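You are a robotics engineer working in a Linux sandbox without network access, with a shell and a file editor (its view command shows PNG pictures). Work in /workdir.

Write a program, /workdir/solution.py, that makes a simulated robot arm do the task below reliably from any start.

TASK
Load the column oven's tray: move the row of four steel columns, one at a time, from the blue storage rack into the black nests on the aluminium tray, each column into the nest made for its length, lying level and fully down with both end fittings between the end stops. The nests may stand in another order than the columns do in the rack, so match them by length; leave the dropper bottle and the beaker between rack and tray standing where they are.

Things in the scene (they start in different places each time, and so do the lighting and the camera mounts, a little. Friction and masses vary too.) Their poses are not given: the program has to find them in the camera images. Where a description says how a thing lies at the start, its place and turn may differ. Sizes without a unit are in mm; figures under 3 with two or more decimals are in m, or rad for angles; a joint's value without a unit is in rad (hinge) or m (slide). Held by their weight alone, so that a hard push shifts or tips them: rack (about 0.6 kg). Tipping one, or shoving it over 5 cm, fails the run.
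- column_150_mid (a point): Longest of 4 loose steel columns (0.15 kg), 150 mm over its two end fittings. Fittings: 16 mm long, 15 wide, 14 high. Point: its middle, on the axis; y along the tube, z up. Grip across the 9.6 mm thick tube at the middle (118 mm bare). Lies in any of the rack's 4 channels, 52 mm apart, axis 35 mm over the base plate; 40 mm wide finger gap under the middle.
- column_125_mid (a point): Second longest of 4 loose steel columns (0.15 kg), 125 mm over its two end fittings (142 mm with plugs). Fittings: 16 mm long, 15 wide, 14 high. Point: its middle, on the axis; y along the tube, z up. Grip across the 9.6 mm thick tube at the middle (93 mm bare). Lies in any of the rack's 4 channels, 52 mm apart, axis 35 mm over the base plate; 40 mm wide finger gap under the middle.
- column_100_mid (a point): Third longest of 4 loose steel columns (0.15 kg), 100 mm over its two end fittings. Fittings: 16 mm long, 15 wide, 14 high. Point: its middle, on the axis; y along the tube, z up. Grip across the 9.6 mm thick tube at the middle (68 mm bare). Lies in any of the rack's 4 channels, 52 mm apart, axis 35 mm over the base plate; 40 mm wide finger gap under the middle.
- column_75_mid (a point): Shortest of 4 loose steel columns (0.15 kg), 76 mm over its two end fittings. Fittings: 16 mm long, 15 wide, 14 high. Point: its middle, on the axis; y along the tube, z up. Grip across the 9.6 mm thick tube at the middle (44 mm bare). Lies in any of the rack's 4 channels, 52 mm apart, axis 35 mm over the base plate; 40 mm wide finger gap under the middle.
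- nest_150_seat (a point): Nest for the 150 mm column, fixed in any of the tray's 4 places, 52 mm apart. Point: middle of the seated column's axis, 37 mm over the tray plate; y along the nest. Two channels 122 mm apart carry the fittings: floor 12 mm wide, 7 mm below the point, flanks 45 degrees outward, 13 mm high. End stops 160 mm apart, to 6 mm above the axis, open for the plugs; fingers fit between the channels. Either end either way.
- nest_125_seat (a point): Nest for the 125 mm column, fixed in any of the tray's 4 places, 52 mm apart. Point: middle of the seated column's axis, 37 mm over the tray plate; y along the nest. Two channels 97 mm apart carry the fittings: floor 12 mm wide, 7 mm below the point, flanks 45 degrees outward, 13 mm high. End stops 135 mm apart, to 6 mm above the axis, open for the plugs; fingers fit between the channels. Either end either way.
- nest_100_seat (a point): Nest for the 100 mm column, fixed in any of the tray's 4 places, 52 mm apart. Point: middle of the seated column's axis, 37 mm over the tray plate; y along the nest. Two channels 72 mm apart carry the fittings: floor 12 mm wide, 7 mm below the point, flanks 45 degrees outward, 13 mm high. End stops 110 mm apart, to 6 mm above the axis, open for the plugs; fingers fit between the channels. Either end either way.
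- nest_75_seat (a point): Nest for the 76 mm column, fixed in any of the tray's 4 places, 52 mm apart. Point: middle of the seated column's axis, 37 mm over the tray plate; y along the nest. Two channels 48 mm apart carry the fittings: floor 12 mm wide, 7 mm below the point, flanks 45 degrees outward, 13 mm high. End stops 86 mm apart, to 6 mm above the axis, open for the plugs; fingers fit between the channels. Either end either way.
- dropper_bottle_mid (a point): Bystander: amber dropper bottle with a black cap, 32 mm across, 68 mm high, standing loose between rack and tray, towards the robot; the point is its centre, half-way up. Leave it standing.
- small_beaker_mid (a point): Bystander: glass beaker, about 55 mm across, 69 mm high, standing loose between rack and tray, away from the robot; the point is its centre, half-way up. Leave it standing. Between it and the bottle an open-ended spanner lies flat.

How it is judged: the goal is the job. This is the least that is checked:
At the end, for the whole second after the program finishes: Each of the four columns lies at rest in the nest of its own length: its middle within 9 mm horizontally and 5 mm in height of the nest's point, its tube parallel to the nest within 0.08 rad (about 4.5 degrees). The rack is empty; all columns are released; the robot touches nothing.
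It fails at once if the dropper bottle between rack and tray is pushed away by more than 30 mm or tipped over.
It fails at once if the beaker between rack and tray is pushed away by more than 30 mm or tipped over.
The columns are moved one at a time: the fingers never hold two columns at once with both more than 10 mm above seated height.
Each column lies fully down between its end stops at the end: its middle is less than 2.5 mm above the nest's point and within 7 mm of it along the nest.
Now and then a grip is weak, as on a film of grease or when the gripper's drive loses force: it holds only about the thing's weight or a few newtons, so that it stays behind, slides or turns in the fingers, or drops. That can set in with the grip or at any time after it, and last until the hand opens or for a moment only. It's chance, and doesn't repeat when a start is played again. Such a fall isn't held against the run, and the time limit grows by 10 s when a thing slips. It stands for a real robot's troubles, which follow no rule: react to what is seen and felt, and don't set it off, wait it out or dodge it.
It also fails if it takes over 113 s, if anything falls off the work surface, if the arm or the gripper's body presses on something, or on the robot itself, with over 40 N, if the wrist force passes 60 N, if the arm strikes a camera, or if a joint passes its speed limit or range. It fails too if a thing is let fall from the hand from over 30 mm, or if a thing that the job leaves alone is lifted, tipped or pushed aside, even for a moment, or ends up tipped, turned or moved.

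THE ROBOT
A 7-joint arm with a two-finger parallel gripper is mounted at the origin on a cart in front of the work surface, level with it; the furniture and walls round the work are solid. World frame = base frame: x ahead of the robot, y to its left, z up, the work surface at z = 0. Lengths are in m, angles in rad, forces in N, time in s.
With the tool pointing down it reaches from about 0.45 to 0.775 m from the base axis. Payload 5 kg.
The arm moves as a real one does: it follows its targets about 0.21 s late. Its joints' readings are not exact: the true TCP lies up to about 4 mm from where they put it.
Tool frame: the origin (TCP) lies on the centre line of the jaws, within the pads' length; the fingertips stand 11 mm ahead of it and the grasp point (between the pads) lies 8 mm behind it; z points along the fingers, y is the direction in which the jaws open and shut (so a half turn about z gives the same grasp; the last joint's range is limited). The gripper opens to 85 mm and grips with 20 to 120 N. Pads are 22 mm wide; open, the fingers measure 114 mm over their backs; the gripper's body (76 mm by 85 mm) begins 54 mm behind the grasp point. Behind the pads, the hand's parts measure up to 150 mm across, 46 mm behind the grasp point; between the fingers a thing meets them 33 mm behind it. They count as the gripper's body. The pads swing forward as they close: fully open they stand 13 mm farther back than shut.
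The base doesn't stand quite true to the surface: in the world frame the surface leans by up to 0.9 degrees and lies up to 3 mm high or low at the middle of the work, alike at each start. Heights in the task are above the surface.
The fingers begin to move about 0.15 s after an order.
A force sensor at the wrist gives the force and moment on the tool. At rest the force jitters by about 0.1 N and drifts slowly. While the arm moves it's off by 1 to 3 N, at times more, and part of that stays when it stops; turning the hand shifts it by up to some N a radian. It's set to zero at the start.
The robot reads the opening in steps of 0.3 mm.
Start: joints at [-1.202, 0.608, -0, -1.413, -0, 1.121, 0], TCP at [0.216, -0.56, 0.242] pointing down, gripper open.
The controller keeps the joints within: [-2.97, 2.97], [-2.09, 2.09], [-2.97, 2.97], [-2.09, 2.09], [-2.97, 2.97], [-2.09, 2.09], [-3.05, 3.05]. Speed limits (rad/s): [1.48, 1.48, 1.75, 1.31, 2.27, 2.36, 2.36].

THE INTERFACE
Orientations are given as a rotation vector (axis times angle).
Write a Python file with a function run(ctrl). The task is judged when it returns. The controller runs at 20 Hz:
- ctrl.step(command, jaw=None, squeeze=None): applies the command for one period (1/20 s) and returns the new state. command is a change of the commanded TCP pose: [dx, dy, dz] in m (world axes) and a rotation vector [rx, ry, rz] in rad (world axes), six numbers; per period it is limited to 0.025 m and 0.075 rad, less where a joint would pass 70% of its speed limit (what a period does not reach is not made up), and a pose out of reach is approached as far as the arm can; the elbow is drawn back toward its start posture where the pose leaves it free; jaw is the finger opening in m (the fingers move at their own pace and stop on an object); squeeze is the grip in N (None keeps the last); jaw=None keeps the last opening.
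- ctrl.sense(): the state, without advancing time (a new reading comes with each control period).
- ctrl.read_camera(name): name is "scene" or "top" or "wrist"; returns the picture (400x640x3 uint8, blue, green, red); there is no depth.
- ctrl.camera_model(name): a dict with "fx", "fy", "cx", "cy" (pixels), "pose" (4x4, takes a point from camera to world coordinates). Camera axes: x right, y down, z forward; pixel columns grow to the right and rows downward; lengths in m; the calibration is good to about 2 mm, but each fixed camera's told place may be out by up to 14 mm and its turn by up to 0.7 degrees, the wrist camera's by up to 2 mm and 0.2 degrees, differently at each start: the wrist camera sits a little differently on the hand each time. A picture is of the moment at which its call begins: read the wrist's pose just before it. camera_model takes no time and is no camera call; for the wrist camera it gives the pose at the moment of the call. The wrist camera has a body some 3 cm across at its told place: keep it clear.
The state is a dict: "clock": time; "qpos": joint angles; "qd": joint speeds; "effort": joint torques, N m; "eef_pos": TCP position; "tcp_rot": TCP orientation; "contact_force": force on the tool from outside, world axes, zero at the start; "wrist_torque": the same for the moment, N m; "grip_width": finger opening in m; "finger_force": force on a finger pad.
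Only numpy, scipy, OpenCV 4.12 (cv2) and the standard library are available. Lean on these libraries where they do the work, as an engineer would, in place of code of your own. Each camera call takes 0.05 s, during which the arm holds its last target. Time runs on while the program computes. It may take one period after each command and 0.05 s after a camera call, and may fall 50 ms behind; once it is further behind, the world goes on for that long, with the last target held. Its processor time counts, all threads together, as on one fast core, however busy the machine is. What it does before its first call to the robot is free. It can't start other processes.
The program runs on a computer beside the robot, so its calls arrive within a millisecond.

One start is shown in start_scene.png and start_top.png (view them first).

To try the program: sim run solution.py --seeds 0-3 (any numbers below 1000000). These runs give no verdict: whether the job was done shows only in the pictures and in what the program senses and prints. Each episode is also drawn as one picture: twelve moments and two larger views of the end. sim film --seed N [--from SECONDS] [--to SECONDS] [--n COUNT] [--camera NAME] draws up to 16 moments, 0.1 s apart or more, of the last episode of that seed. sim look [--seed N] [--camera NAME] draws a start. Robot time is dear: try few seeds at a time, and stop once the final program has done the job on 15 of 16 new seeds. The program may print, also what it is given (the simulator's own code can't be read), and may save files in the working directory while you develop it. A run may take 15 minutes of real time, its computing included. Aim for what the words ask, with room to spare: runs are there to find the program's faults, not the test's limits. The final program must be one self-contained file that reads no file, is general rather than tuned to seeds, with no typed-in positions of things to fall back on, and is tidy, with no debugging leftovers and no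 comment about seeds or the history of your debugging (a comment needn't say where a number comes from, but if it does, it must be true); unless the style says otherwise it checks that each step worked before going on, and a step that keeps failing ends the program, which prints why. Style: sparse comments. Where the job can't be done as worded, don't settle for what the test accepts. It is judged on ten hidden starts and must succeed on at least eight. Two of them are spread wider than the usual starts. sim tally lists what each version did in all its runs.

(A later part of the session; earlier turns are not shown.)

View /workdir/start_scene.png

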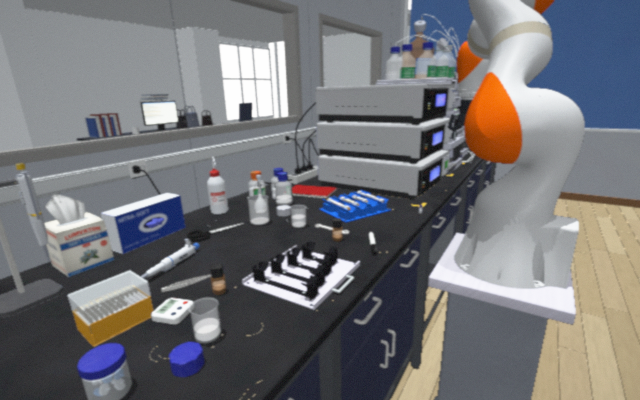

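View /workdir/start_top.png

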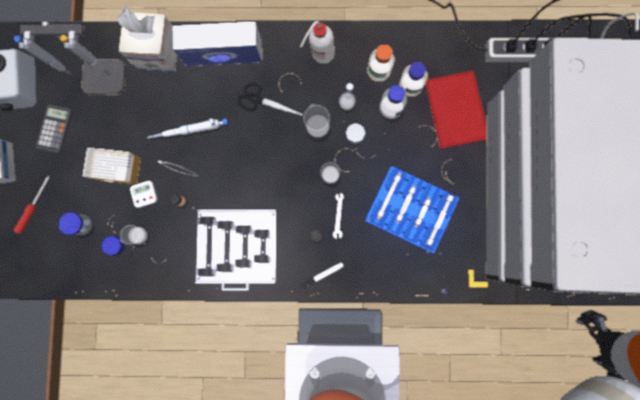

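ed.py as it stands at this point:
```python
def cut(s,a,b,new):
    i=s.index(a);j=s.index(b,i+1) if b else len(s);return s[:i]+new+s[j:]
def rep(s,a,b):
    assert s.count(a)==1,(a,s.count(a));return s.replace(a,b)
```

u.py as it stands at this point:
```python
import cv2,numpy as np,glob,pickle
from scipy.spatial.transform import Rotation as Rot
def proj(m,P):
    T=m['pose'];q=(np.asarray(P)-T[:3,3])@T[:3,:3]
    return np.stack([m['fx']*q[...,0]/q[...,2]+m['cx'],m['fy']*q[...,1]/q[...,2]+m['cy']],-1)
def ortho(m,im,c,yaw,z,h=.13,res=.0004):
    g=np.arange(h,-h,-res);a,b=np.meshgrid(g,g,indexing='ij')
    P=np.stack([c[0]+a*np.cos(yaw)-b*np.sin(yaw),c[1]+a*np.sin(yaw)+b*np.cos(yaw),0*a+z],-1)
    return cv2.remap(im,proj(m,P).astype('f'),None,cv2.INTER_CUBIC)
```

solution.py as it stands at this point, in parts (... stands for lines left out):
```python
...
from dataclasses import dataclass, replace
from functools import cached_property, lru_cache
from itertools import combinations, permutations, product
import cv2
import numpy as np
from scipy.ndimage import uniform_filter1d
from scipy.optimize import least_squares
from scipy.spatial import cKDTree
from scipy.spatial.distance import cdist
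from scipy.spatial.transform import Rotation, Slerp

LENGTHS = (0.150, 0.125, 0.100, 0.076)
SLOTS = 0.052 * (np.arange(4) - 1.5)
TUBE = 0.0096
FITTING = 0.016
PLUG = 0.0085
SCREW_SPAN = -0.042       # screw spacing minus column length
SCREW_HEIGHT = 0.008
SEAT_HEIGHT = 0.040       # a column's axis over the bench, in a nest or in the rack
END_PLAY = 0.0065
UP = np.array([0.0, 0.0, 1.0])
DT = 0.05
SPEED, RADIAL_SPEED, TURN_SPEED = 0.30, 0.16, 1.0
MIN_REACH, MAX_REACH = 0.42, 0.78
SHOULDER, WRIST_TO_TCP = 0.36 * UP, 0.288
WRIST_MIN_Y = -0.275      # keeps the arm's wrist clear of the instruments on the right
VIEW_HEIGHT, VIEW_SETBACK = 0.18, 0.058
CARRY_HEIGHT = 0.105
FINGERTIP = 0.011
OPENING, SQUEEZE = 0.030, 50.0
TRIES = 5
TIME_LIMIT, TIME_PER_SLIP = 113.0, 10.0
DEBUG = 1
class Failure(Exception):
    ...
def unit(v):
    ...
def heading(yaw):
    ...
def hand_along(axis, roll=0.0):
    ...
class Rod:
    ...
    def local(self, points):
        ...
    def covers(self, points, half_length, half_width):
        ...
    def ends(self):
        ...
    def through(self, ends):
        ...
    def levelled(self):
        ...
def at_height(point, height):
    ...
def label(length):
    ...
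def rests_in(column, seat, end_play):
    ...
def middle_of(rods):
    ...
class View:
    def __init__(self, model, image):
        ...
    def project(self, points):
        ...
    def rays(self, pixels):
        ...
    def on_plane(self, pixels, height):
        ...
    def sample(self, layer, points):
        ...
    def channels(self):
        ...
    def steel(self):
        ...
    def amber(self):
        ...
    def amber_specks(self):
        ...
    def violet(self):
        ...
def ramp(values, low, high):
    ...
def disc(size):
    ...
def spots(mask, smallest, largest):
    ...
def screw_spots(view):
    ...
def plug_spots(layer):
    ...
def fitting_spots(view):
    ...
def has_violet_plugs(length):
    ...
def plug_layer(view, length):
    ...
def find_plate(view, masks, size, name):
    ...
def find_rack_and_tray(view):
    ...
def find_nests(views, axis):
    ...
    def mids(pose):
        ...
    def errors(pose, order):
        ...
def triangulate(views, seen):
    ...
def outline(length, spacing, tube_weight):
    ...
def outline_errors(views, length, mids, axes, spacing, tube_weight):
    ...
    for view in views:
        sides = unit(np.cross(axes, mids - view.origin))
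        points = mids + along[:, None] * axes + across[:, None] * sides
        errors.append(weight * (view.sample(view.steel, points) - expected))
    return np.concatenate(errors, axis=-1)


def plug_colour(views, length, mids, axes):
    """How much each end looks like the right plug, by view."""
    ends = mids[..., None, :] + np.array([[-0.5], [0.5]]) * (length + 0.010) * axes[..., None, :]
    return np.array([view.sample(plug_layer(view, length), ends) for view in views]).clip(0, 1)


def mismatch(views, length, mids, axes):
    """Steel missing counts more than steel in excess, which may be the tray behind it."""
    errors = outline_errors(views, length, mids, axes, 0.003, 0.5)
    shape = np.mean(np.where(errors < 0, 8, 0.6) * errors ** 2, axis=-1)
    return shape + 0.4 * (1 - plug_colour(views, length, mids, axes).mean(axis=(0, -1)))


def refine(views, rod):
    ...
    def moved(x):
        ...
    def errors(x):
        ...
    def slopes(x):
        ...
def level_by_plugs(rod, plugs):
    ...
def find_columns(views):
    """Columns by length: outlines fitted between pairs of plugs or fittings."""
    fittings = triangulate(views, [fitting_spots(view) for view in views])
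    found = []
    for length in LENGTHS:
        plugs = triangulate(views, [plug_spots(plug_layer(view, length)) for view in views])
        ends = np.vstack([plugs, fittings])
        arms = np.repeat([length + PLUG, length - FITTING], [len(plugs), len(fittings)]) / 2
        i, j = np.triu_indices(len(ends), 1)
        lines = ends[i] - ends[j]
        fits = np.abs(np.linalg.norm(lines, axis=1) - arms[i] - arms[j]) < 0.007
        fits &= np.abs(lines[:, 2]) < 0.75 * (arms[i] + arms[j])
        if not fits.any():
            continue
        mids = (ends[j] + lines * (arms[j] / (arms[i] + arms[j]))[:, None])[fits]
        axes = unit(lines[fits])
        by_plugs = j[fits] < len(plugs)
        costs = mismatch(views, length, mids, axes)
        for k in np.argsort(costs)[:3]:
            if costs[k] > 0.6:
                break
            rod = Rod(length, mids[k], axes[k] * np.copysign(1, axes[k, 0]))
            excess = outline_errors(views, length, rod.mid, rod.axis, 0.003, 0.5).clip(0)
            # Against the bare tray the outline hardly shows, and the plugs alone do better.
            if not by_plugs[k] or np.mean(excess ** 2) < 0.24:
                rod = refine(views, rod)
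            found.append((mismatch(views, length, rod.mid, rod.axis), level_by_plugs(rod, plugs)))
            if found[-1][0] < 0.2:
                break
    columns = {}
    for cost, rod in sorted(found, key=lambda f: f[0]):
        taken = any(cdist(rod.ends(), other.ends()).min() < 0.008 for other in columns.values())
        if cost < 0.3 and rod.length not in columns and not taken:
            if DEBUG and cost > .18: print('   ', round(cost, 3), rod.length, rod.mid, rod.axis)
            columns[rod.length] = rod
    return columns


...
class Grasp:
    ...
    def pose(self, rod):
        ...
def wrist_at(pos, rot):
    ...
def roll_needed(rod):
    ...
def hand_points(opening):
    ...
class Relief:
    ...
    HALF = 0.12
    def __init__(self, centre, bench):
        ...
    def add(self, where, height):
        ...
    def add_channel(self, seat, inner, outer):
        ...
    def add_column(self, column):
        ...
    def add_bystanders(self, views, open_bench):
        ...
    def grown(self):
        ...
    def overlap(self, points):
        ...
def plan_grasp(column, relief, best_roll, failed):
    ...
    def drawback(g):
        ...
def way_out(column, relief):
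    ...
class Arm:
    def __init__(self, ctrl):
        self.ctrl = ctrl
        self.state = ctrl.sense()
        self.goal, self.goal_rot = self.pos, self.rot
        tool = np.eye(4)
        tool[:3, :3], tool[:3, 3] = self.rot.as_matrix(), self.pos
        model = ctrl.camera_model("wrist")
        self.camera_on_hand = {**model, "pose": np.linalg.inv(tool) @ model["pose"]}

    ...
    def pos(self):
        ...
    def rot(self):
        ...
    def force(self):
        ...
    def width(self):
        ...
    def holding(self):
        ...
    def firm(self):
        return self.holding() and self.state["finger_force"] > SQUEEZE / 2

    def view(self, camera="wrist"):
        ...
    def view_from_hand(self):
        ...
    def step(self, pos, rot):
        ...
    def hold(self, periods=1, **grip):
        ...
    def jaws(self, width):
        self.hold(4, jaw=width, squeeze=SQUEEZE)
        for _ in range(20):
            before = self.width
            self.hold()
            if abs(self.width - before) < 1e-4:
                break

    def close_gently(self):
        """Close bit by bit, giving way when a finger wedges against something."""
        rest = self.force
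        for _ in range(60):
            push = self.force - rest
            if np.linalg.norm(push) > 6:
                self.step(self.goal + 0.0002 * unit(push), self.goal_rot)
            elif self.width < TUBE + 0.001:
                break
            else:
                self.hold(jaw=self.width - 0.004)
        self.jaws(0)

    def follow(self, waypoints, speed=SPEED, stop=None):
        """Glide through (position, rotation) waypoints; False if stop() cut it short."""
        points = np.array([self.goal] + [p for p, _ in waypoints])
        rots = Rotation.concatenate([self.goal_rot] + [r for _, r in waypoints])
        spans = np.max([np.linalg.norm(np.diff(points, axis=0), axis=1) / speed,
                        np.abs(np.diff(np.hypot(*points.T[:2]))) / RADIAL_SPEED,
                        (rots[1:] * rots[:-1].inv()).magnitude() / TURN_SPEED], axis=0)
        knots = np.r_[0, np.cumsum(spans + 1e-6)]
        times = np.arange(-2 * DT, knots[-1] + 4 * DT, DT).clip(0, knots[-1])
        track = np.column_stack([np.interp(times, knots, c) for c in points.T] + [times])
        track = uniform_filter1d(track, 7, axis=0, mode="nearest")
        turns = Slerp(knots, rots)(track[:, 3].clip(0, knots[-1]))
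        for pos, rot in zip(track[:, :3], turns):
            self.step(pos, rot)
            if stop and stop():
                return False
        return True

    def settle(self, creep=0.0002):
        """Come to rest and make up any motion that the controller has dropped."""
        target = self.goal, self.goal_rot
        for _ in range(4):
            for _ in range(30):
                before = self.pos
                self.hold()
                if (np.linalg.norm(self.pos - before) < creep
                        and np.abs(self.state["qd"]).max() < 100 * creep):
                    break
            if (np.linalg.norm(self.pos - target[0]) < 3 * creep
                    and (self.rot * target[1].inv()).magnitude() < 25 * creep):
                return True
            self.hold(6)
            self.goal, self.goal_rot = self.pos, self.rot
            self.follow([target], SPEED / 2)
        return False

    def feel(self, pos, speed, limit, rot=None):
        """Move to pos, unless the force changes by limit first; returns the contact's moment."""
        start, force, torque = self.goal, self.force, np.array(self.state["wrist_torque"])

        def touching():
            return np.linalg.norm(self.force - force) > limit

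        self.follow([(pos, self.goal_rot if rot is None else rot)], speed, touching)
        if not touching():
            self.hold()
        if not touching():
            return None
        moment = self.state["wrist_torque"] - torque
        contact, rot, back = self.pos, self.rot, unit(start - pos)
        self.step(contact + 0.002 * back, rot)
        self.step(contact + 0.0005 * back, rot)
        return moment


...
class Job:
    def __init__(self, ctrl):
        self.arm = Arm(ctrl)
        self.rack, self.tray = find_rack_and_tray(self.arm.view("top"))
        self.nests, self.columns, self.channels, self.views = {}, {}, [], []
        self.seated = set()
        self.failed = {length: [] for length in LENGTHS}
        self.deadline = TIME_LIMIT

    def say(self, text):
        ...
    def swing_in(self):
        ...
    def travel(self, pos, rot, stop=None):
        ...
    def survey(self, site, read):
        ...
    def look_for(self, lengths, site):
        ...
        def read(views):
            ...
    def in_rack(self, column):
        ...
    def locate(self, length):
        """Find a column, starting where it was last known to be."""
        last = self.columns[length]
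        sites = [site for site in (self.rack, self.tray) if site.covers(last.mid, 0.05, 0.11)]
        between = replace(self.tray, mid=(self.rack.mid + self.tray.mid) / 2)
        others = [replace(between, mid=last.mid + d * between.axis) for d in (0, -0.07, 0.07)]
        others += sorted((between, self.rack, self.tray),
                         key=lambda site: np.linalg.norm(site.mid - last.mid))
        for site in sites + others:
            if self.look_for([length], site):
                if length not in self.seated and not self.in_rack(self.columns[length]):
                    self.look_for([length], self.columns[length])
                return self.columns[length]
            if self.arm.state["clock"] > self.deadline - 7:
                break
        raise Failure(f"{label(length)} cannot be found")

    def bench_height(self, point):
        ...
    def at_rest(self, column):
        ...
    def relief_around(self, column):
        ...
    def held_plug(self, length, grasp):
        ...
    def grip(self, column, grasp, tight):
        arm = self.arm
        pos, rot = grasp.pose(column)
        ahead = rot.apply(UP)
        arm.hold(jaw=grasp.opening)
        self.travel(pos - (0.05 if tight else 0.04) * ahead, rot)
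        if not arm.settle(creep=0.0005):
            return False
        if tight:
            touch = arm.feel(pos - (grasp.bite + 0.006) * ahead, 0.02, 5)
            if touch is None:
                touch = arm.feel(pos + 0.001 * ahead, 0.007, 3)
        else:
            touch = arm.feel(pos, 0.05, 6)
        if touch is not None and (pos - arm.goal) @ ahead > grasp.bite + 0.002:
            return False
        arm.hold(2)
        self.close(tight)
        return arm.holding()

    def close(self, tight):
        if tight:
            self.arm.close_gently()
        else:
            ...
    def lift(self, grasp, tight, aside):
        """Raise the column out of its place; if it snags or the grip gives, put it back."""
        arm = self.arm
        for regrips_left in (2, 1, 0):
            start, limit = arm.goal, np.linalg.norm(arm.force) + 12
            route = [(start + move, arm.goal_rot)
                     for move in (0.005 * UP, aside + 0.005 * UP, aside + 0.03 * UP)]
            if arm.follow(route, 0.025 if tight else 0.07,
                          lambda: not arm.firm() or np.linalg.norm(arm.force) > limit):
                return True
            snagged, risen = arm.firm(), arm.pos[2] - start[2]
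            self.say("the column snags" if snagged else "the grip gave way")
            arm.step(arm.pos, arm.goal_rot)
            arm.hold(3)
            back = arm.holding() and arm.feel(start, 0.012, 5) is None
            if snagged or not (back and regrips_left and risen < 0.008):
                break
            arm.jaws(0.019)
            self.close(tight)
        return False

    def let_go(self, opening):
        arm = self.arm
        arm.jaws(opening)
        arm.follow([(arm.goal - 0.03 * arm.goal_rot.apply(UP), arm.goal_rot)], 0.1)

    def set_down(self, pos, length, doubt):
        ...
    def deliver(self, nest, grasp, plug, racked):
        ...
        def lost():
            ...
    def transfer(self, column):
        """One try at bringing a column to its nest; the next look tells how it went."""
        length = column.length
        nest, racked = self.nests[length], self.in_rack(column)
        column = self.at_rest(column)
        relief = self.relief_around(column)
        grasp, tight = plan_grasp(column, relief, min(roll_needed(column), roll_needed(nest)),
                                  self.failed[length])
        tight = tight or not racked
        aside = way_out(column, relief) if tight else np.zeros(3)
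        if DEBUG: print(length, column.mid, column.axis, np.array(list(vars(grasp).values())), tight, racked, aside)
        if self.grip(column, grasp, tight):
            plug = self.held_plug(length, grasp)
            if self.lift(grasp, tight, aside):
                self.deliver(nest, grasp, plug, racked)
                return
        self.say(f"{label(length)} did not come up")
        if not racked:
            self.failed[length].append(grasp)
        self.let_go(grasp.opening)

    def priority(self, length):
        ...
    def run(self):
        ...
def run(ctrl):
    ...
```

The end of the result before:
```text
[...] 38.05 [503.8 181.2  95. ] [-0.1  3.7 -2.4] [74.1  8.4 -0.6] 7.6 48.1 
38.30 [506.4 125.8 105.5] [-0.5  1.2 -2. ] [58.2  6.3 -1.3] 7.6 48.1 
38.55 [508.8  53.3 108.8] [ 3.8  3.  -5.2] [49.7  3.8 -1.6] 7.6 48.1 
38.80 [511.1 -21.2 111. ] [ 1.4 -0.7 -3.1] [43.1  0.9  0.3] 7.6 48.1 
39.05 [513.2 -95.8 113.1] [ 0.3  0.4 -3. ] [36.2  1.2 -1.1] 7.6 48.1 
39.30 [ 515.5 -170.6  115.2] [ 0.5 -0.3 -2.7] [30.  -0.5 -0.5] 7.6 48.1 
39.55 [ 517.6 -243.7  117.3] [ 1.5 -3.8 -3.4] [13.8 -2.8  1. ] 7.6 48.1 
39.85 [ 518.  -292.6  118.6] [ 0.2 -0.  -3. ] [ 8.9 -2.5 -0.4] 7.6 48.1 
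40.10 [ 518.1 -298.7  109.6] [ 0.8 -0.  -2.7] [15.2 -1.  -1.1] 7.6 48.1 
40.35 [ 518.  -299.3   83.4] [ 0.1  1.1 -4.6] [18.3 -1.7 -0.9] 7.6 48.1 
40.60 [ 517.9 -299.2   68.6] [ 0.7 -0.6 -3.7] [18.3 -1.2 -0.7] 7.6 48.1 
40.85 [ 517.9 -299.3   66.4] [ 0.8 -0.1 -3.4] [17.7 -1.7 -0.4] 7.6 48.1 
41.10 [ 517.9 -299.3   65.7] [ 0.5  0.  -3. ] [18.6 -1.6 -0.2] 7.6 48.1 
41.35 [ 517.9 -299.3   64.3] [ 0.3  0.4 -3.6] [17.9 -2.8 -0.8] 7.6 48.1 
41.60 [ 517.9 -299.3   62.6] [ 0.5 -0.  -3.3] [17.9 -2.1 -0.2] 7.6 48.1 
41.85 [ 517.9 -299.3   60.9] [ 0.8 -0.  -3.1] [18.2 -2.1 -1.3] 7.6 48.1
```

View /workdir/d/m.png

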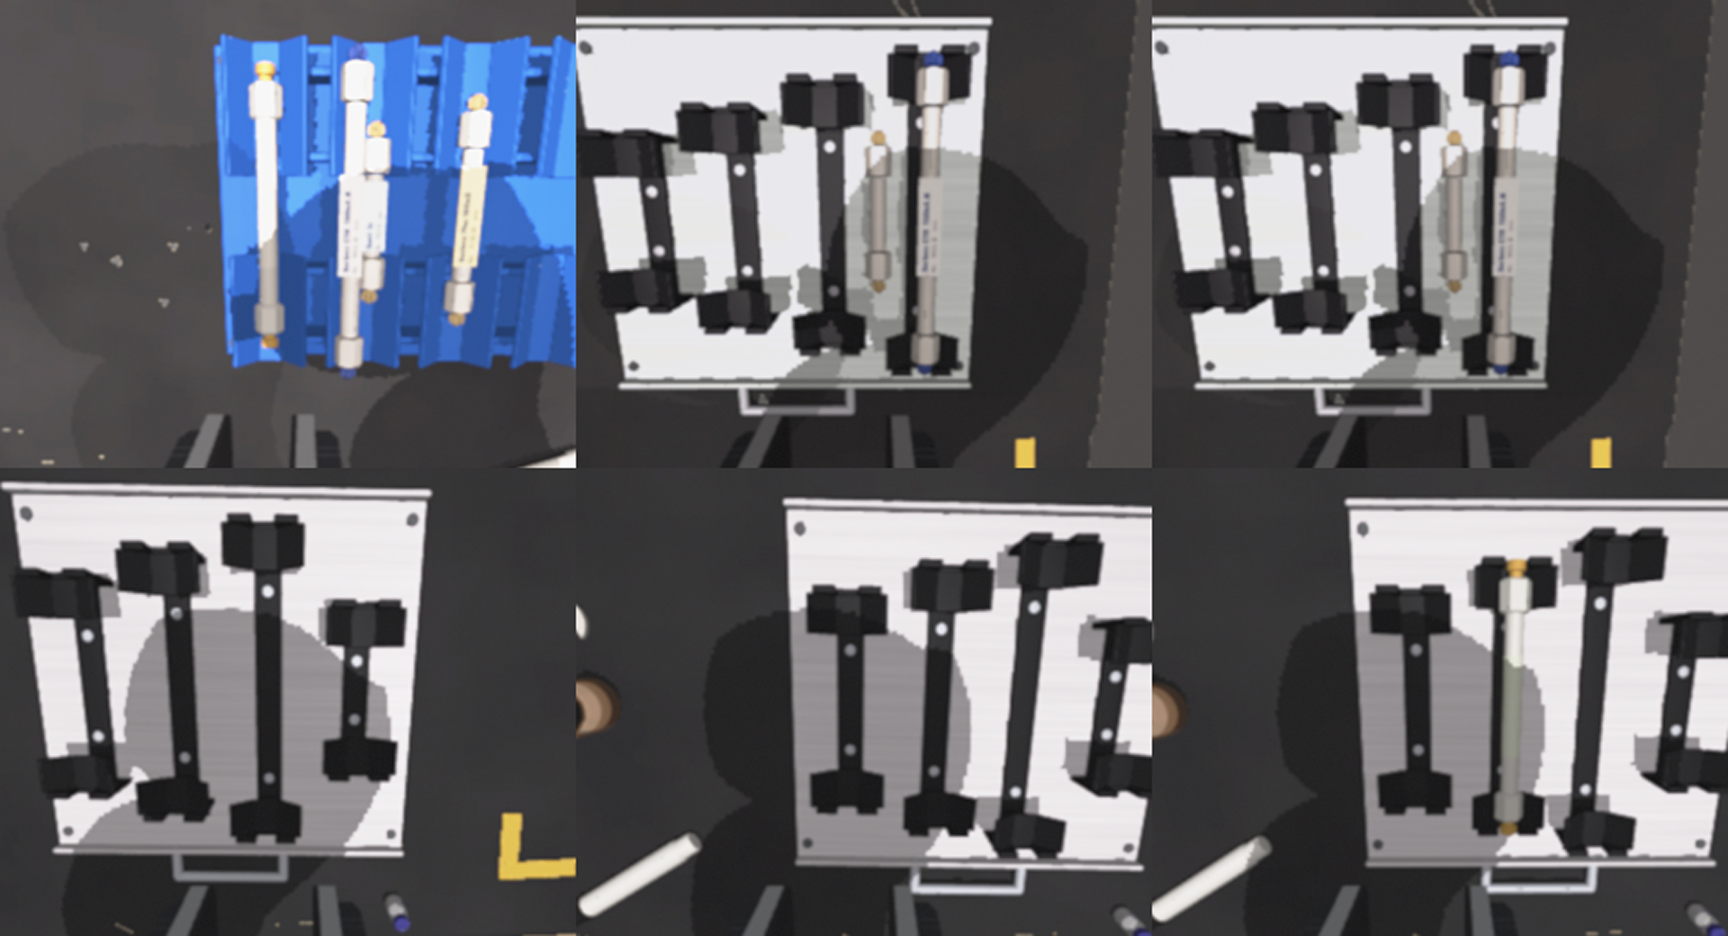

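```bash
cd /workdir; cat > e7.py <<'E'
from ed import *
s=open('solution.py').read()
s=cut(s,"def plug_colour","def mismatch",'''def end_colours(views, length, mids, axes):
    """0..1: how much the ends look like the right plugs on plain steel fittings."""
    mids, ends = mids[..., None, :], np.array([[-0.5], [0.5]]) * axes[..., None, :]
    looks = [view.sample(plug_layer(view, length), mids + (length + 0.010) * ends)
             - view.sample(view.amber, mids + (length - FITTING) * ends) for view in views]
    return np.clip(looks, 0, 1).mean(axis=(0, -1))


''')
s=rep(s,"plug_colour(views, length, mids, axes).mean(axis=(0, -1))","end_colours(views, length, mids, axes)")
s=rep(s,"if cost < 0.3 and rod.length not in columns and not taken:","above_bench = rod.ends()[:, 2].min() > -0.008\n        if cost < 0.3 and above_bench and not taken and rod.length not in columns:")
s=rep(s,"""        self.state = ctrl.sense()
        self.goal,""","""        self.state = ctrl.sense()
        self.squeeze = SQUEEZE
        self.goal,""")
s=rep(s,"> SQUEEZE / 2","> self.squeeze / 2")
s=cut(s,"    def jaws(","    def close_gently",'''    def give_way(self):
        """Back off from a hard contact."""
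        for _ in range(20):
            if np.linalg.norm(self.force) < 15:
                break
            self.step(self.goal + 0.0004 * unit(self.force), self.goal_rot)

    def jaws(self, width):
        self.give_way()
        self.hold(4, jaw=width, squeeze=self.squeeze)
        for _ in range(20):
            before = self.width
            self.hold()
            self.give_way()
            if abs(self.width - before) < 1e-4:
                break

''')
s=rep(s,"""        arm.hold(jaw=grasp.opening)
""","""        arm.squeeze = SQUEEZE if grasp.bite > 0.01 else 0.7 * SQUEEZE
        arm.hold(jaw=grasp.opening, squeeze=arm.squeeze)
""")
s=rep(s,"""            return False
        if tight:
            touch""","""            return False
        self.empty_force = arm.force
        if tight:
            self.empty_force = arm.resting_force()
            touch""")
s=rep(s,"""        self.close(tight)
        return arm.holding()""","""        self.close(tight)
        if grasp.bite < 0.005:
            # Nearly shut, the fingers may have room to go deeper.
            arm.jaws(TUBE + 0.004)
            arm.feel(arm.goal + 0.004 * ahead, 0.005, 3)
            self.close(tight)
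        return arm.holding()""")
s=rep(s,"    def give_way(",'''    def resting_force(self):
        forces = []
        for _ in range(6):
            self.hold()
            forces.append(self.force)
        return np.mean(forces[2:], axis=0)

    def give_way(''')
s=rep(s,"        self.seated = set()\n","        self.seated = set()\n        self.empty_force = np.zeros(3)\n")
s=cut(s,"    def lift(","    def let_go",'''    def lift(self, tight, aside, crowded):
        """Raise the column out of its place; if it snags or the grip gives, put it back."""
        arm = self.arm

        def rise(*points):
            limit = np.linalg.norm(arm.force) + 12
            return arm.follow([(p, arm.goal_rot) for p in points], 0.025 if tight else 0.07,
                              lambda: not arm.firm() or np.linalg.norm(arm.force) > limit)

        def comes_alone(point):
            return rise(point) and self.empty_force[2] - arm.resting_force()[2] < 1.8 * WEIGHT

        for regrips_left in (2, 1, 0):
            start = arm.goal
            free = start + 0.005 * UP
            if ((not crowded or comes_alone(free))
                    and rise(free, free + aside, start + aside + 0.03 * UP)):
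                return True
            snagged, risen = arm.firm(), arm.pos[2] - start[2]
            self.say("the column snags" if snagged else "the grip gave way")
            arm.step(arm.pos, arm.goal_rot)
            arm.hold(3)
            back = (arm.holding() and arm.force[2] < self.empty_force[2] + 6
                    and arm.feel(start, 0.007 if tight else 0.012, 5) is None)
            if snagged or not (back and regrips_left and risen < 0.008):
                break
            arm.jaws(0.019)
            self.close(tight)
        return False

''')
s=rep(s,"self.lift(grasp, tight, aside)","self.lift(tight, aside, crowded)")
s=rep(s,"        if DEBUG: print(length","""        crowded = any(column.covers(other.mid, 0.06, 0.025)
                      for other in self.columns.values() if other.length != length)
        if DEBUG: print(length""")
s=rep(s,"FITTING = 0.016","WEIGHT = 1.5\nFITTING = 0.016")
s=rep(s,"self.pos, self.rot, unit(start - pos)","self.pos, self.rot, unit(start - pos + 1e-6 * UP)")
open('solution.py','w').write(s)
E
python3 e7.py; cat solution.py stage.txt wrap.txt > stage.py; time sim run stage.py --seeds 8,9,11
```

```text
seed 8: ran (69.96 s, 0.16 s of it while the program computed)
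  peaks (forces smoothed over 0.04 s; joint_speed as a share of its limit): {'wrist_N': 10.44, 'joint_speed': 0.5}
  printed:
    0.15 [0.5204 0.0844 0.0413] [0.988  0.1545 0.    ] [ 0.     0.019  0.03  -0.1    0.   ] False True [0. 0. 0.]
     13.5 s: STAGED rack[0.4984 0.1907 0.042 ]
        0.189 0.076 [0.5048 0.1844 0.0413] [0.9889 0.1483 0.0106]
    0.15 [0.4985 0.1936 0.0486] [0.9876 0.1568 0.    ] [ 0.005  0.003  0.03  -0.35   0.   ] True False [0. 0. 0.]
    plug [0.0754 0.     0.0061] [0.0754 0.     0.0131] 1.0
    contact 0.1 [-0.0046  0.2307 -0.0129]
     37.8 s: the 150 mm column is seated
    0.1 [0.5125 0.1354 0.0418] [0.988  0.1546 0.    ] [0.    0.019 0.03  0.    0.   ] False True [0. 0. 0.]
     43.6 s: the grip gave way
     47.7 s: STAGED bench[ 0.5133 -0.0251  0.0404]
    0.1 [ 0.514  -0.0261  0.0072] [1.     0.0034 0.    ] [0.    0.005 0.03  0.    0.   ] True False [0. 0. 0.]
    plug [0.0551 0.     0.0081] [0.0553 0.     0.0058] 1.0
    contact 2.9 [0.0057 0.0106 0.0035]
     68.6 s: the 100 mm column is seated
    Stopped: staged test over
    d/r_720737.pkl
seed 9: ran (71.13 s, 0.18 s of it while the program computed)
  peaks (forces smoothed over 0.04 s; joint_speed as a share of its limit): {'wrist_N': 12.94, 'joint_speed': 0.42}
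  printed:
    0.125 [ 0.5956 -0.0556  0.0411] [0.9606 0.2779 0.    ] [0.    0.019 0.03  0.    0.   ] False True [0. 0. 0.]
     13.0 s: the grip gave way
     16.9 s: STAGED bench[0.6112 0.0755 0.0416]
    0.125 [0.6112 0.0743 0.0097] [0.8932 0.4496 0.    ] [0.    0.005 0.03  0.    0.   ] True False [0. 0. 0.]
    plug [0.0671 0.     0.0214] [0.0672 0.     0.0182] 1.0
    contact 3.2 [-0.0505  0.0819  0.0057]
     38.6 s: the 125 mm column is seated
    0.076 [ 0.6097 -0.1053  0.0409] [0.9615 0.2747 0.    ] [0.    0.019 0.03  0.    0.   ] False True [0. 0. 0.]
     47.3 s: STAGED tray[0.5866 0.1884 0.0424]
        0.25 0.076 [0.5884 0.1964 0.0151] [ 0.9693  0.2414 -0.0466]
        0.203 0.076 [0.5882 0.1965 0.0131] [0.9716 0.2366 0.0092]
    0.076 [0.5882 0.1965 0.0131] [0.9716 0.2366 0.    ] [0.005 0.003 0.03  0.    0.   ] True False [ 0.0087 -0.002   0.    ]
    plug [0.0324 0.     0.0256] [0.0332 0.     0.0236] 1.0
    contact 2.1 [-0.138   0.2962 -0.0013]
     69.8 s: the 76 mm column is seated
    Stopped: staged test over
    d/r_686709.pkl
seed 11: ran (87.27 s, 0.32 s of it while the program computed)
  peaks (forces smoothed over 0.04 s; joint_speed as a share of its limit): {'wrist_N': 17.54, 'joint_speed': 0.43}
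  printed:
    0.15 [0.5684 0.2046 0.0408] [ 0.9779 -0.209   0.    ] [0.    0.019 0.03  0.    0.   ] False True [0. 0. 0.]
     13.7 s: STAGED bench[0.5646 0.0819 0.0398]
    0.15 [0.5626 0.0809 0.007 ] [ 0.8696 -0.4937  0.    ] [0.    0.005 0.03  0.    0.   ] True False [-0.0129 -0.0065  0.    ]
    plug [0.0811 0.     0.0147] [0.0812 0.     0.0191] 1.0
    contact -1.6 [ 0.2726  0.4526 -0.0052]
     36.8 s: the 150 mm column is seated
    0.076 [0.5788 0.2555 0.0412] [ 0.9781 -0.2082  0.    ] [0.    0.019 0.03  0.    0.   ] False True [0. 0. 0.]
     42.8 s: the grip gave way
     47.3 s: STAGED tray[ 0.5459 -0.1019  0.0382]
        0.186 0.15 [ 0.5242 -0.1927  0.0392] [ 0.9787 -0.2054  0.0042]
        0.221 0.076 [ 0.5437 -0.1186  0.0116] [ 0.8959 -0.4441  0.0071]
        0.2 0.15 [ 0.526  -0.194   0.0376] [ 0.9774 -0.2113  0.0022]
    0.076 [ 0.5437 -0.1186  0.0116] [ 0.896  -0.4441  0.    ] [0.    0.005 0.03  0.    0.   ] True False [0. 0. 0.]
    plug None [0.0401 0.     0.0197] 1.0
    contact 3.6 [ 0.6738  0.1503 -0.0843]
     85.9 s: the 76 mm column is seated
    Stopped: staged test over
    d/r_629317.pkl
seed 8 drawn, picture: /workdir/pics/film_23_8.png
seed 9 drawn, picture: /workdir/pics/film_23_9.png
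seed 11 drawn, picture: /workdir/pics/film_23_11.png
3 run

real	4m57.340s
user	0m0.052s
sys	0m0.017s
```

```bash
cd /workdir; python3 - <<'E'
from u import *
import solution as S
np.set_printoptions(precision=3,suppress=True,linewidth=150)
_,V=pickle.load(open('d/r_629317.pkl','rb'));V=[v for v in V if v[3]['clock']>47]
for v in V:print(round(v[3]['clock'],1),v[3]['eef_pos'])
I=[v[2][10:270,130:510] for v in V[:15]];I+=[I[0]*0]*15
cv2.imwrite('d/m.png',np.vstack([np.hstack(I[i:i+5]) for i in (0,5,10)]))
E
```

View /workdir/d/m.png

```text
48.5 [ 0.492 -0.086  0.179]
49.5 [ 0.468 -0.191  0.18 ]
50.4 [ 0.456 -0.135  0.18 ]
51.2 [ 0.479 -0.129  0.18 ]
52.2 [ 0.504 -0.023  0.18 ]
53.1 [ 0.469 -0.069  0.18 ]
54.1 [ 0.413 -0.113  0.18 ]
55.1 [ 0.436 -0.008  0.18 ]
56.0 [ 0.417 -0.055  0.18 ]
57.6 [ 0.571 -0.036  0.18 ]
58.6 [ 0.549 -0.142  0.18 ]
59.5 [ 0.537 -0.086  0.18 ]
60.4 [ 0.493 -0.085  0.18 ]
61.5 [ 0.468 -0.191  0.18 ]
62.4 [ 0.456 -0.135  0.18 ]
63.6 [0.493 0.029 0.18 ]
64.7 [0.517 0.137 0.18 ]
65.9 [ 0.523 -0.029  0.18 ]
67.0 [ 0.475 -0.127  0.18 ]
67.9 [ 0.476 -0.069  0.18 ]
67.9 [ 0.476 -0.069  0.18 ]
67.9 [ 0.476 -0.069  0.18 ]
84.9 [ 0.469 -0.194  0.179]
85.9 [ 0.491 -0.087  0.18 ]
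```

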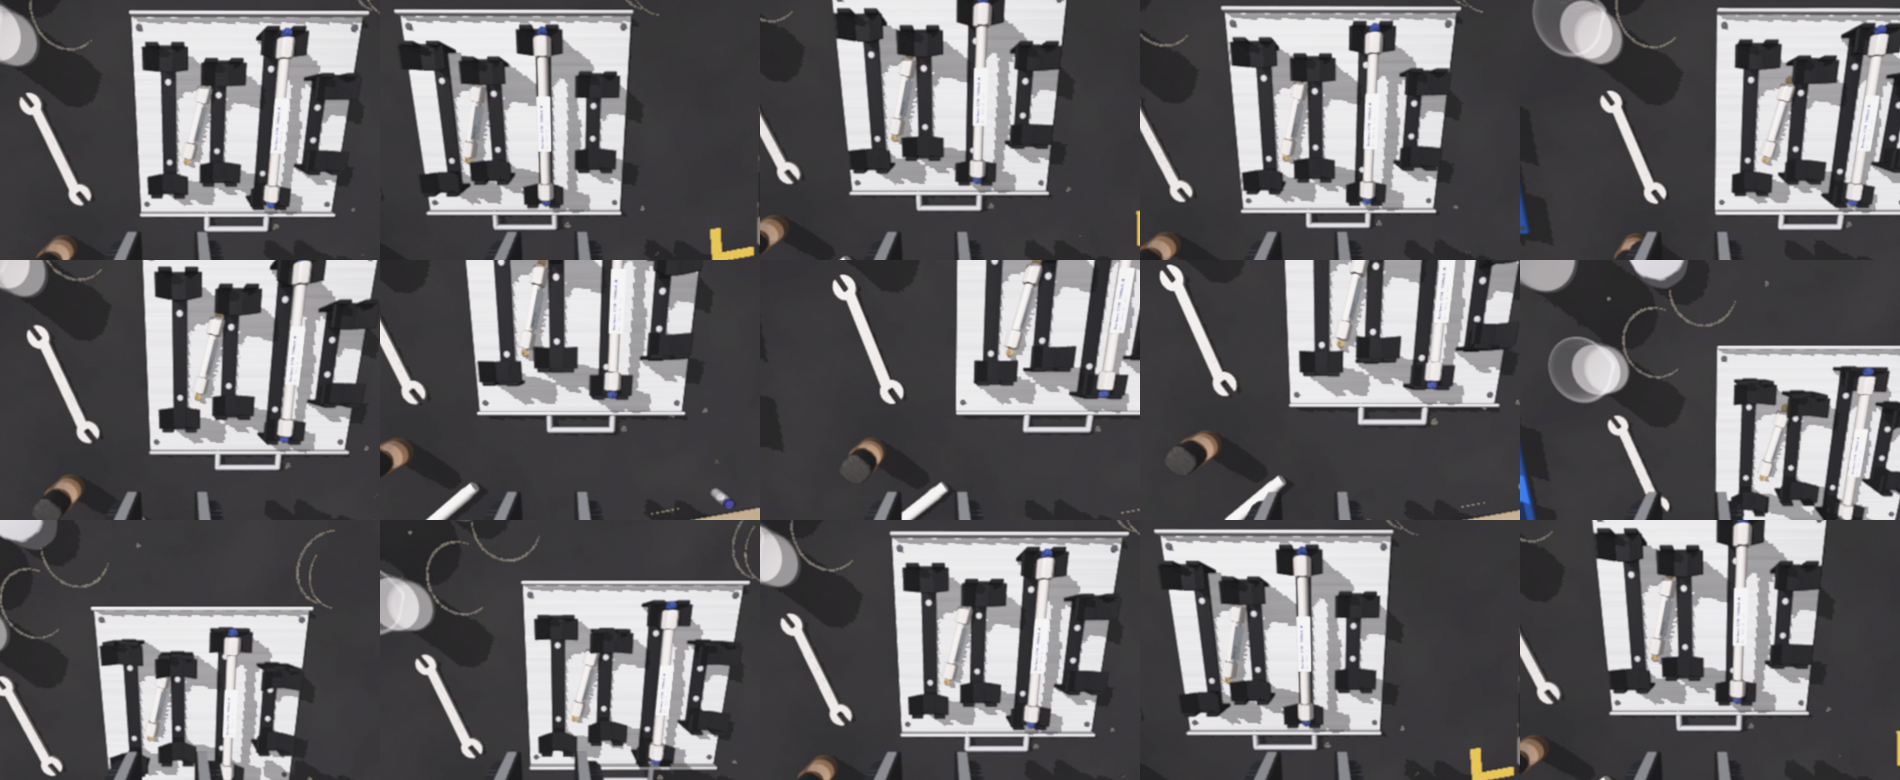

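```bash
cd /workdir; cat > e8.py <<'E'
from ed import *
s=open('solution.py').read()
s=cut(s,"        others = [replace(between","            if self.look_for([length], site)",'''        inward = unit(self.tray.mid - self.rack.mid)
        inward *= np.copysign(1, inward @ (between.mid - last.mid))
        moves = [0.1 * inward, -0.1 * inward, -0.07 * between.axis, 0.07 * between.axis]
        sites = sites or [replace(between, mid=last.mid)]
        sites += [replace(between, mid=last.mid + move) for move in moves]
        sites += sorted((between, self.rack, self.tray),
                        key=lambda site: np.linalg.norm(site.mid - last.mid))
        for site in sites:
''')
open('solution.py','w').write(s)
E
python3 e8.py; cat > stage2.txt <<'E'

_grip=Job.grip; _del=Job.deliver; _n=[0]; _done=set()
def _g(self,c,g,t):
    if c.length in (.15,.1) and c.length not in _done:
        _done.add(c.length); print('STAGED tilt'); g=replace(g,pitch=.14 if c.length==.15 else -.2)
        ok=_grip(self,c,g,t); self._fake=True; return ok
    return _grip(self,c,g,t)
def _d(self,nest,g,plug,racked):
    if getattr(self,'_fake',0): self._fake=0; racked=False
    elif nest.length not in _done:
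        _done.add(nest.length); print('STAGED end stop'); g=replace(g,shift=.009 if nest.length==.125 else -.008); racked=False
    _del(self,nest,g,plug,racked)
Job.grip=_g; Job.deliver=_d
E
cat solution.py stage2.txt wrap.txt > stage.py; time sim run stage.py --seeds 12
```

```text
seed 12: stopped at 123.01 s: out of time (123.01 s, 0.33 s of it while the program computed)
  peaks (forces smoothed over 0.04 s; joint_speed as a share of its limit): {'wrist_N': 27.71, 'joint_speed': 0.64}
  printed:
    0.1 [ 0.6125 -0.1546  0.0411] [ 0.9834 -0.1813  0.    ] [0.    0.019 0.03  0.    0.   ] False True [0. 0. 0.]
    STAGED tilt
    plug [ 0.0537  0.     -0.0135] [ 0.0544  0.     -0.0143] 1.0
    contact 10.2 [-0.0893 -0.0496  0.0211]
     23.5 s: the 100 mm column is seated
    0.15 [ 0.6221 -0.1038  0.0413] [ 0.9837 -0.18    0.    ] [0.    0.019 0.03  0.    0.   ] False True [0. 0. 0.]
    STAGED tilt
    plug [0.0794 0.     0.0098] [0.0793 0.     0.0099] 1.0
    contact 8.8 [-0.0231 -0.0363 -0.0166]
     40.1 s: the 150 mm column is seated
    0.125 [ 0.6033 -0.2055  0.0408] [ 0.9835 -0.1811  0.    ] [0.    0.019 0.03  0.    0.   ] False True [0. 0. 0.]
     47.1 s: the grip gave way
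     47.8 s: the 125 mm column did not come up
    0.125 [ 0.6031 -0.2066  0.0408] [ 0.983  -0.1834  0.    ] [0.    0.019 0.03  0.    0.   ] False True [0. 0. 0.]
     54.6 s: the grip gave way
    STAGED end stop
    plug [ 0.0676  0.     -0.0038] [ 0.0679  0.     -0.0043] 1.0
    contact 10.2 [ 0.1871 -0.1519  0.0701]
    0.125 [0.5522 0.2614 0.0484] [ 0.9746 -0.209   0.0804] [0.    0.019 0.03  0.    0.   ] True False [0. 0. 0.]
     77.1 s: the grip gave way
    plug [ 0.0688  0.     -0.0108] [ 0.0686  0.     -0.0095] 1.0
    contact -0.4 [-0.0923  0.2196  0.019 ]
     88.7 s: the 125 mm column is seated
    0.076 [ 0.5936 -0.2568  0.0405] [ 0.9855 -0.1699  0.    ] [0.    0.019 0.03  0.    0.   ] False True [0. 0. 0.]
    STAGED end stop
    plug [ 0.0426  0.     -0.003 ] [ 0.044   0.     -0.0068] 1.0
    contact 13.0 [ 0.5097 -0.0287 -0.0981]
    0.076 [0.5618 0.366  0.0481] [ 0.9618 -0.2394 -0.1328] [0.005 0.019 0.019 0.    0.   ] True False [ 0.  0. -0.]
    plug [ 0.0322  0.     -0.0009] [0.0307 0.     0.0028] 1.0
    contact -0.3 [-0.2006  0.3753 -0.015 ]
    d/r_390488.pkl
seed 12 drawn, picture: /workdir/pics/film_24_12.png
1 run

real	4m4.385s
user	0m0.035s
sys	0m0.019s
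```

```bash
cd /workdir; python3 - <<'E'
from u import *
np.set_printoptions(precision=2,suppress=True,linewidth=170)
L,V=pickle.load(open('d/r_390488.pkl','rb'))
for i,(s,c,k) in enumerate(L):
    if c[2]>.0015 and -.0005<L[i-1][1][2]<0 and s['eef_pos'][1]>0:
        print()
        for s,c,k in L[i-5:i+4]+L[i+4:i+40:4]: print('%.2f'%s['clock'],round(s['eef_pos'][2]*1000,1),s['contact_force'],s['wrist_torque'],round(Rot.from_rotvec(s['tcp_rot']).apply([1,0,0])[2],3),round(s['grip_width'],4))
        if s['clock']>60:break
A=[];B=[]
for f in glob.glob('d/r_*'):
    L,_=pickle.load(open(f,'rb'))
    for (a,_,_),(b,_,_) in zip(L,L[1:]):
        F=b['contact_force']-a['contact_force'];M=b['wrist_torque']-a['wrist_torque'];R=Rot.from_rotvec(b['tcp_rot']).inv();F=R.apply(F);M=R.apply(M)
        if np.linalg.norm(F)>7:A.append(F);B.append(M)
print(np.linalg.lstsq(np.array(A),np.array(B),rcond=None)[0]*100)
E
```

```text

19.77 46.5 [-0.03 -0.36 -1.8 ] [ 0.   -0.01  0.01] -0.0 0.0076
19.82 46.2 [-0.03 -0.16 -1.6 ] [-0.01 -0.01  0.01] -0.0 0.0076
19.87 45.9 [ 0.01 -0.   -0.43] [-0.02 -0.03  0.02] -0.0 0.0076
19.92 45.5 [ 0.32 -0.07  0.45] [-0.05 -0.04  0.01] -0.0 0.0076
19.97 45.2 [ 0.65 -0.26  1.82] [-0.07 -0.07  0.03] 0.0 0.0076
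20.02 44.9 [ 0.93 -0.14  2.47] [-0.07 -0.07  0.03] 0.0 0.0076
20.07 44.9 [0.35 0.2  1.79] [-0.02  0.01  0.02] 0.0 0.0076
20.12 45.3 [-0.96 -0.1   1.2 ] [-0.03  0.16  0.03] 0.0 0.0076
20.17 45.4 [-0.61  0.01  0.66] [-0.01  0.14  0.02] -0.0 0.0076
20.22 45.5 [-0.5   0.03  0.35] [-0.01  0.16  0.02] -0.0 0.0076
20.42 45.6 [-0.43  0.43  0.36] [0.05 0.14 0.01] 0.002 0.0076
20.62 45.2 [-0.37 -0.49  2.93] [-0.05  0.31  0.03] 0.013 0.0076
20.82 45.3 [-0.57 -0.88  4.52] [-0.1   0.32  0.04] 0.026 0.0076
21.02 45.4 [-0.26  0.21 -0.09] [-0.01 -0.    0.01] 0.02 0.021
21.22 45.4 [-0.34 -0.04 -0.1 ] [0.   0.01 0.  ] 0.019 0.0301
21.42 51.8 [ 0.06  1.14 -0.08] [-0.   -0.01  0.02] 0.018 0.0301
21.62 82.1 [ 0.11 -3.57 -0.74] [-0.02 -0.03  0.01] 0.018 0.0301
21.82 128.2 [ 0.49 -1.81  1.88] [ 0.   -0.02  0.01] 0.012 0.0301

20.47 45.5 [-0.55  0.25  1.06] [0.06 0.16 0.  ] 0.003 0.0076
20.52 45.5 [-0.02  0.69  1.67] [ 0.03  0.2  -0.  ] 0.006 0.0076
20.57 45.3 [-0.15  0.29  2.44] [0.   0.21 0.02] 0.009 0.0076
20.62 45.2 [-0.37 -0.49  2.93] [-0.05  0.31  0.03] 0.013 0.0076
20.67 45.0 [-0.55 -0.23  4.57] [-0.08  0.33  0.05] 0.018 0.0076
20.72 44.8 [-0.13 -1.4   6.06] [-0.16  0.27  0.05] 0.024 0.0076
20.77 44.9 [ 0.54 -1.27  5.81] [-0.19  0.07  0.04] 0.027 0.0076
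20.82 45.3 [-0.57 -0.88  4.52] [-0.1   0.32  0.04] 0.026 0.0076
20.87 45.4 [-0.9  -0.16  3.8 ] [0.   0.37 0.03] 0.024 0.0076
20.92 45.5 [-1.08  0.15  3.47] [0.04 0.38 0.02] 0.023 0.0076
21.12 45.4 [-0.38 -0.02  0.16] [ 0.   -0.    0.01] 0.019 0.0301
21.32 46.5 [-0.9   0.   -0.63] [-0.   -0.    0.02] 0.018 0.0301
21.52 63.6 [ 0.2   0.2  -1.75] [-0.02 -0.02  0.01] 0.018 0.0301
21.72 104.9 [-1.04 -1.7   1.08] [-0.03 -0.05  0.01] 0.016 0.0301
21.92 148.5 [0.34 0.55 1.36] [-0.    0.02  0.01] 0.008 0.0301
22.12 172.7 [-0.95  1.19  0.94] [0.01 0.03 0.  ] 0.002 0.0301
22.32 178.8 [-0.81 -0.23  0.04] [-0.02 -0.01  0.02] 0.0 0.0301
22.57 179.8 [ 0.1   0.4  -0.24] [ 0.05 -0.02 -0.  ] -0.0 0.0301

35.07 45.2 [-0.7  0.2  0.4] [-0.02 -0.04  0.  ] -0.0 0.0076
35.12 44.8 [-0.84 -0.39  0.92] [-0.02 -0.04 -0.  ] -0.0 0.0076
35.17 44.5 [-1.1  -0.04  1.4 ] [-0.02 -0.05 -0.  ] -0.0 0.0076
35.22 44.1 [-1.27 -0.08  1.85] [-0.01 -0.05 -0.01] 0.0 0.0076
35.27 43.8 [-1.5  -0.5   2.29] [-0.02 -0.06 -0.  ] 0.0 0.0076
35.32 43.5 [-1.64 -0.31  2.7 ] [-0.02 -0.07 -0.  ] 0.0 0.0076
35.37 43.5 [-1.38 -0.28  1.96] [-0.04 -0.14  0.01] -0.0 0.0076
35.42 43.8 [-0.85 -0.3   2.26] [-0.11 -0.12 -0.02] 0.0 0.0076
35.47 44.0 [-0.76 -0.41  1.84] [-0.11 -0.15 -0.02] 0.0 0.0076
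35.52 44.1 [-0.56 -0.16  1.63] [-0.12 -0.16 -0.02] 0.0 0.0076
35.72 44.2 [-0.23 -0.25  1.71] [-0.1  -0.22 -0.01] 0.001 0.0076
35.92 43.7 [-0.91 -0.07  1.35] [-0.05 -0.07 -0.  ] 0.008 0.0076
36.12 42.7 [-0.9  -0.16  1.12] [-0.03 -0.03  0.01] 0.023 0.0076
36.32 41.6 [-0.61  0.58  1.04] [-0.01 -0.02  0.01] 0.041 0.0076
36.52 40.4 [-1.22  0.16  1.47] [0.01 0.   0.  ] 0.058 0.0076
36.72 39.2 [-0.53  0.22  1.4 ] [0.   0.03 0.  ] 0.076 0.0076
36.92 38.0 [-0.89  0.39  1.42] [0.   0.05 0.  ] 0.094 0.0076
37.12 36.8 [-0.88  0.78  1.04] [0.   0.05 0.02] 0.112 0.0076

37.07 37.1 [-0.66  0.27  1.79] [0.01 0.05 0.01] 0.107 0.0076
37.12 36.8 [-0.88  0.78  1.04] [0.   0.05 0.02] 0.112 0.0076
37.17 36.5 [-0.68  0.51  1.33] [0.01 0.07 0.01] 0.116 0.0076
37.22 36.3 [-0.77  0.15  1.19] [0.01 0.06 0.  ] 0.119 0.0076
37.27 36.1 [-1.87 -0.63  7.92] [-0.09  0.17 -0.03] 0.122 0.0076
37.32 36.1 [-3.22 -1.11 11.97] [-0.23  0.3  -0.05] 0.125 0.0076
37.37 36.2 [-0.03 -0.78  1.81] [-0.08 -0.08 -0.01] 0.126 0.0076
37.42 36.4 [-0.2  -0.42  0.48] [-0.04 -0.03 -0.01] 0.125 0.0076
37.47 36.5 [-0.26 -0.37  0.48] [0.03 0.02 0.02] 0.125 0.0076
37.52 36.6 [-0.2   0.02  0.12] [0.02 0.04 0.01] 0.124 0.0076
37.72 36.6 [-0.25 -0.19  0.41] [0.04 0.11 0.01] 0.123 0.0301
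37.92 37.6 [-0.19 -0.46 -1.68] [0.03 0.13 0.  ] 0.122 0.0301
38.12 54.9 [-0.38  0.83 -1.64] [0.01 0.09 0.01] 0.122 0.0301
38.32 96.9 [ 0.38  0.   -1.38] [0.   0.07 0.01] 0.11 0.0301
38.52 142.5 [-0.85 -0.59  2.15] [-0.    0.06  0.01] 0.057 0.0301
38.72 170.5 [-1.04 -0.31  0.92] [0.01 0.03 0.01] 0.015 0.0301
38.92 178.3 [-1.07 -0.51  0.12] [ 0.01 -0.01  0.01] 0.003 0.0301
39.17 179.8 [-0.35 -0.84  0.23] [-0.05 -0.01  0.02] 0.0 0.0301

61.67 46.6 [-0.59  0.73  0.29] [ 0.11 -0.11  0.04] 0.0 0.007
61.73 46.2 [-0.58  0.77  0.24] [ 0.1  -0.12  0.04] 0.0 0.007
61.77 45.9 [-0.36  0.47  0.68] [ 0.13 -0.14  0.05] 0.0 0.007
61.83 45.6 [-0.32  1.11  1.19] [ 0.16 -0.17  0.07] 0.0 0.007
61.88 45.2 [-0.27  1.34  1.36] [ 0.19 -0.19  0.08] 0.0 0.007
61.92 44.9 [-0.4   1.47  1.4 ] [ 0.23 -0.24  0.09] 0.0 0.007
61.98 44.9 [-0.1   1.03  0.4 ] [ 0.23 -0.23  0.09] 0.0 0.007
62.02 45.2 [0.06 1.16 0.57] [ 0.21 -0.18  0.08] 0.0 0.007
62.08 45.5 [-0.17  1.37  0.35] [ 0.2  -0.18  0.08] 0.0 0.007
62.12 45.6 [-0.04  1.26  0.21] [ 0.2  -0.18  0.09] 0.0 0.007
62.33 45.6 [-0.18  1.16  0.31] [ 0.25 -0.16  0.09] 0.001 0.007
62.52 45.2 [-0.16  1.52 -0.02] [ 0.24 -0.13  0.09] 0.01 0.007
62.73 44.1 [-0.09  0.94 -0.06] [ 0.23 -0.07  0.08] 0.029 0.007
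62.92 43.0 [-0.85  1.56 -0.33] [ 0.21 -0.06  0.1 ] 0.05 0.007
63.12 41.8 [-0.34  1.1   1.88] [ 0.2  -0.    0.09] 0.072 0.007
63.33 41.7 [ 0.11  1.7  -0.33] [ 0.37 -0.13  0.15] 0.085 0.007
63.52 42.0 [-0.17 -0.25  0.57] [0.03 0.06 0.01] 0.079 0.0204
63.73 42.0 [-0.15 -0.12  0.4 ] [0.03 0.06 0.  ] 0.078 0.0301
[[ -3.46  18.34   0.01]
 [-18.49   0.42   0.16]
 [  0.89   0.41   0.  ]]
```

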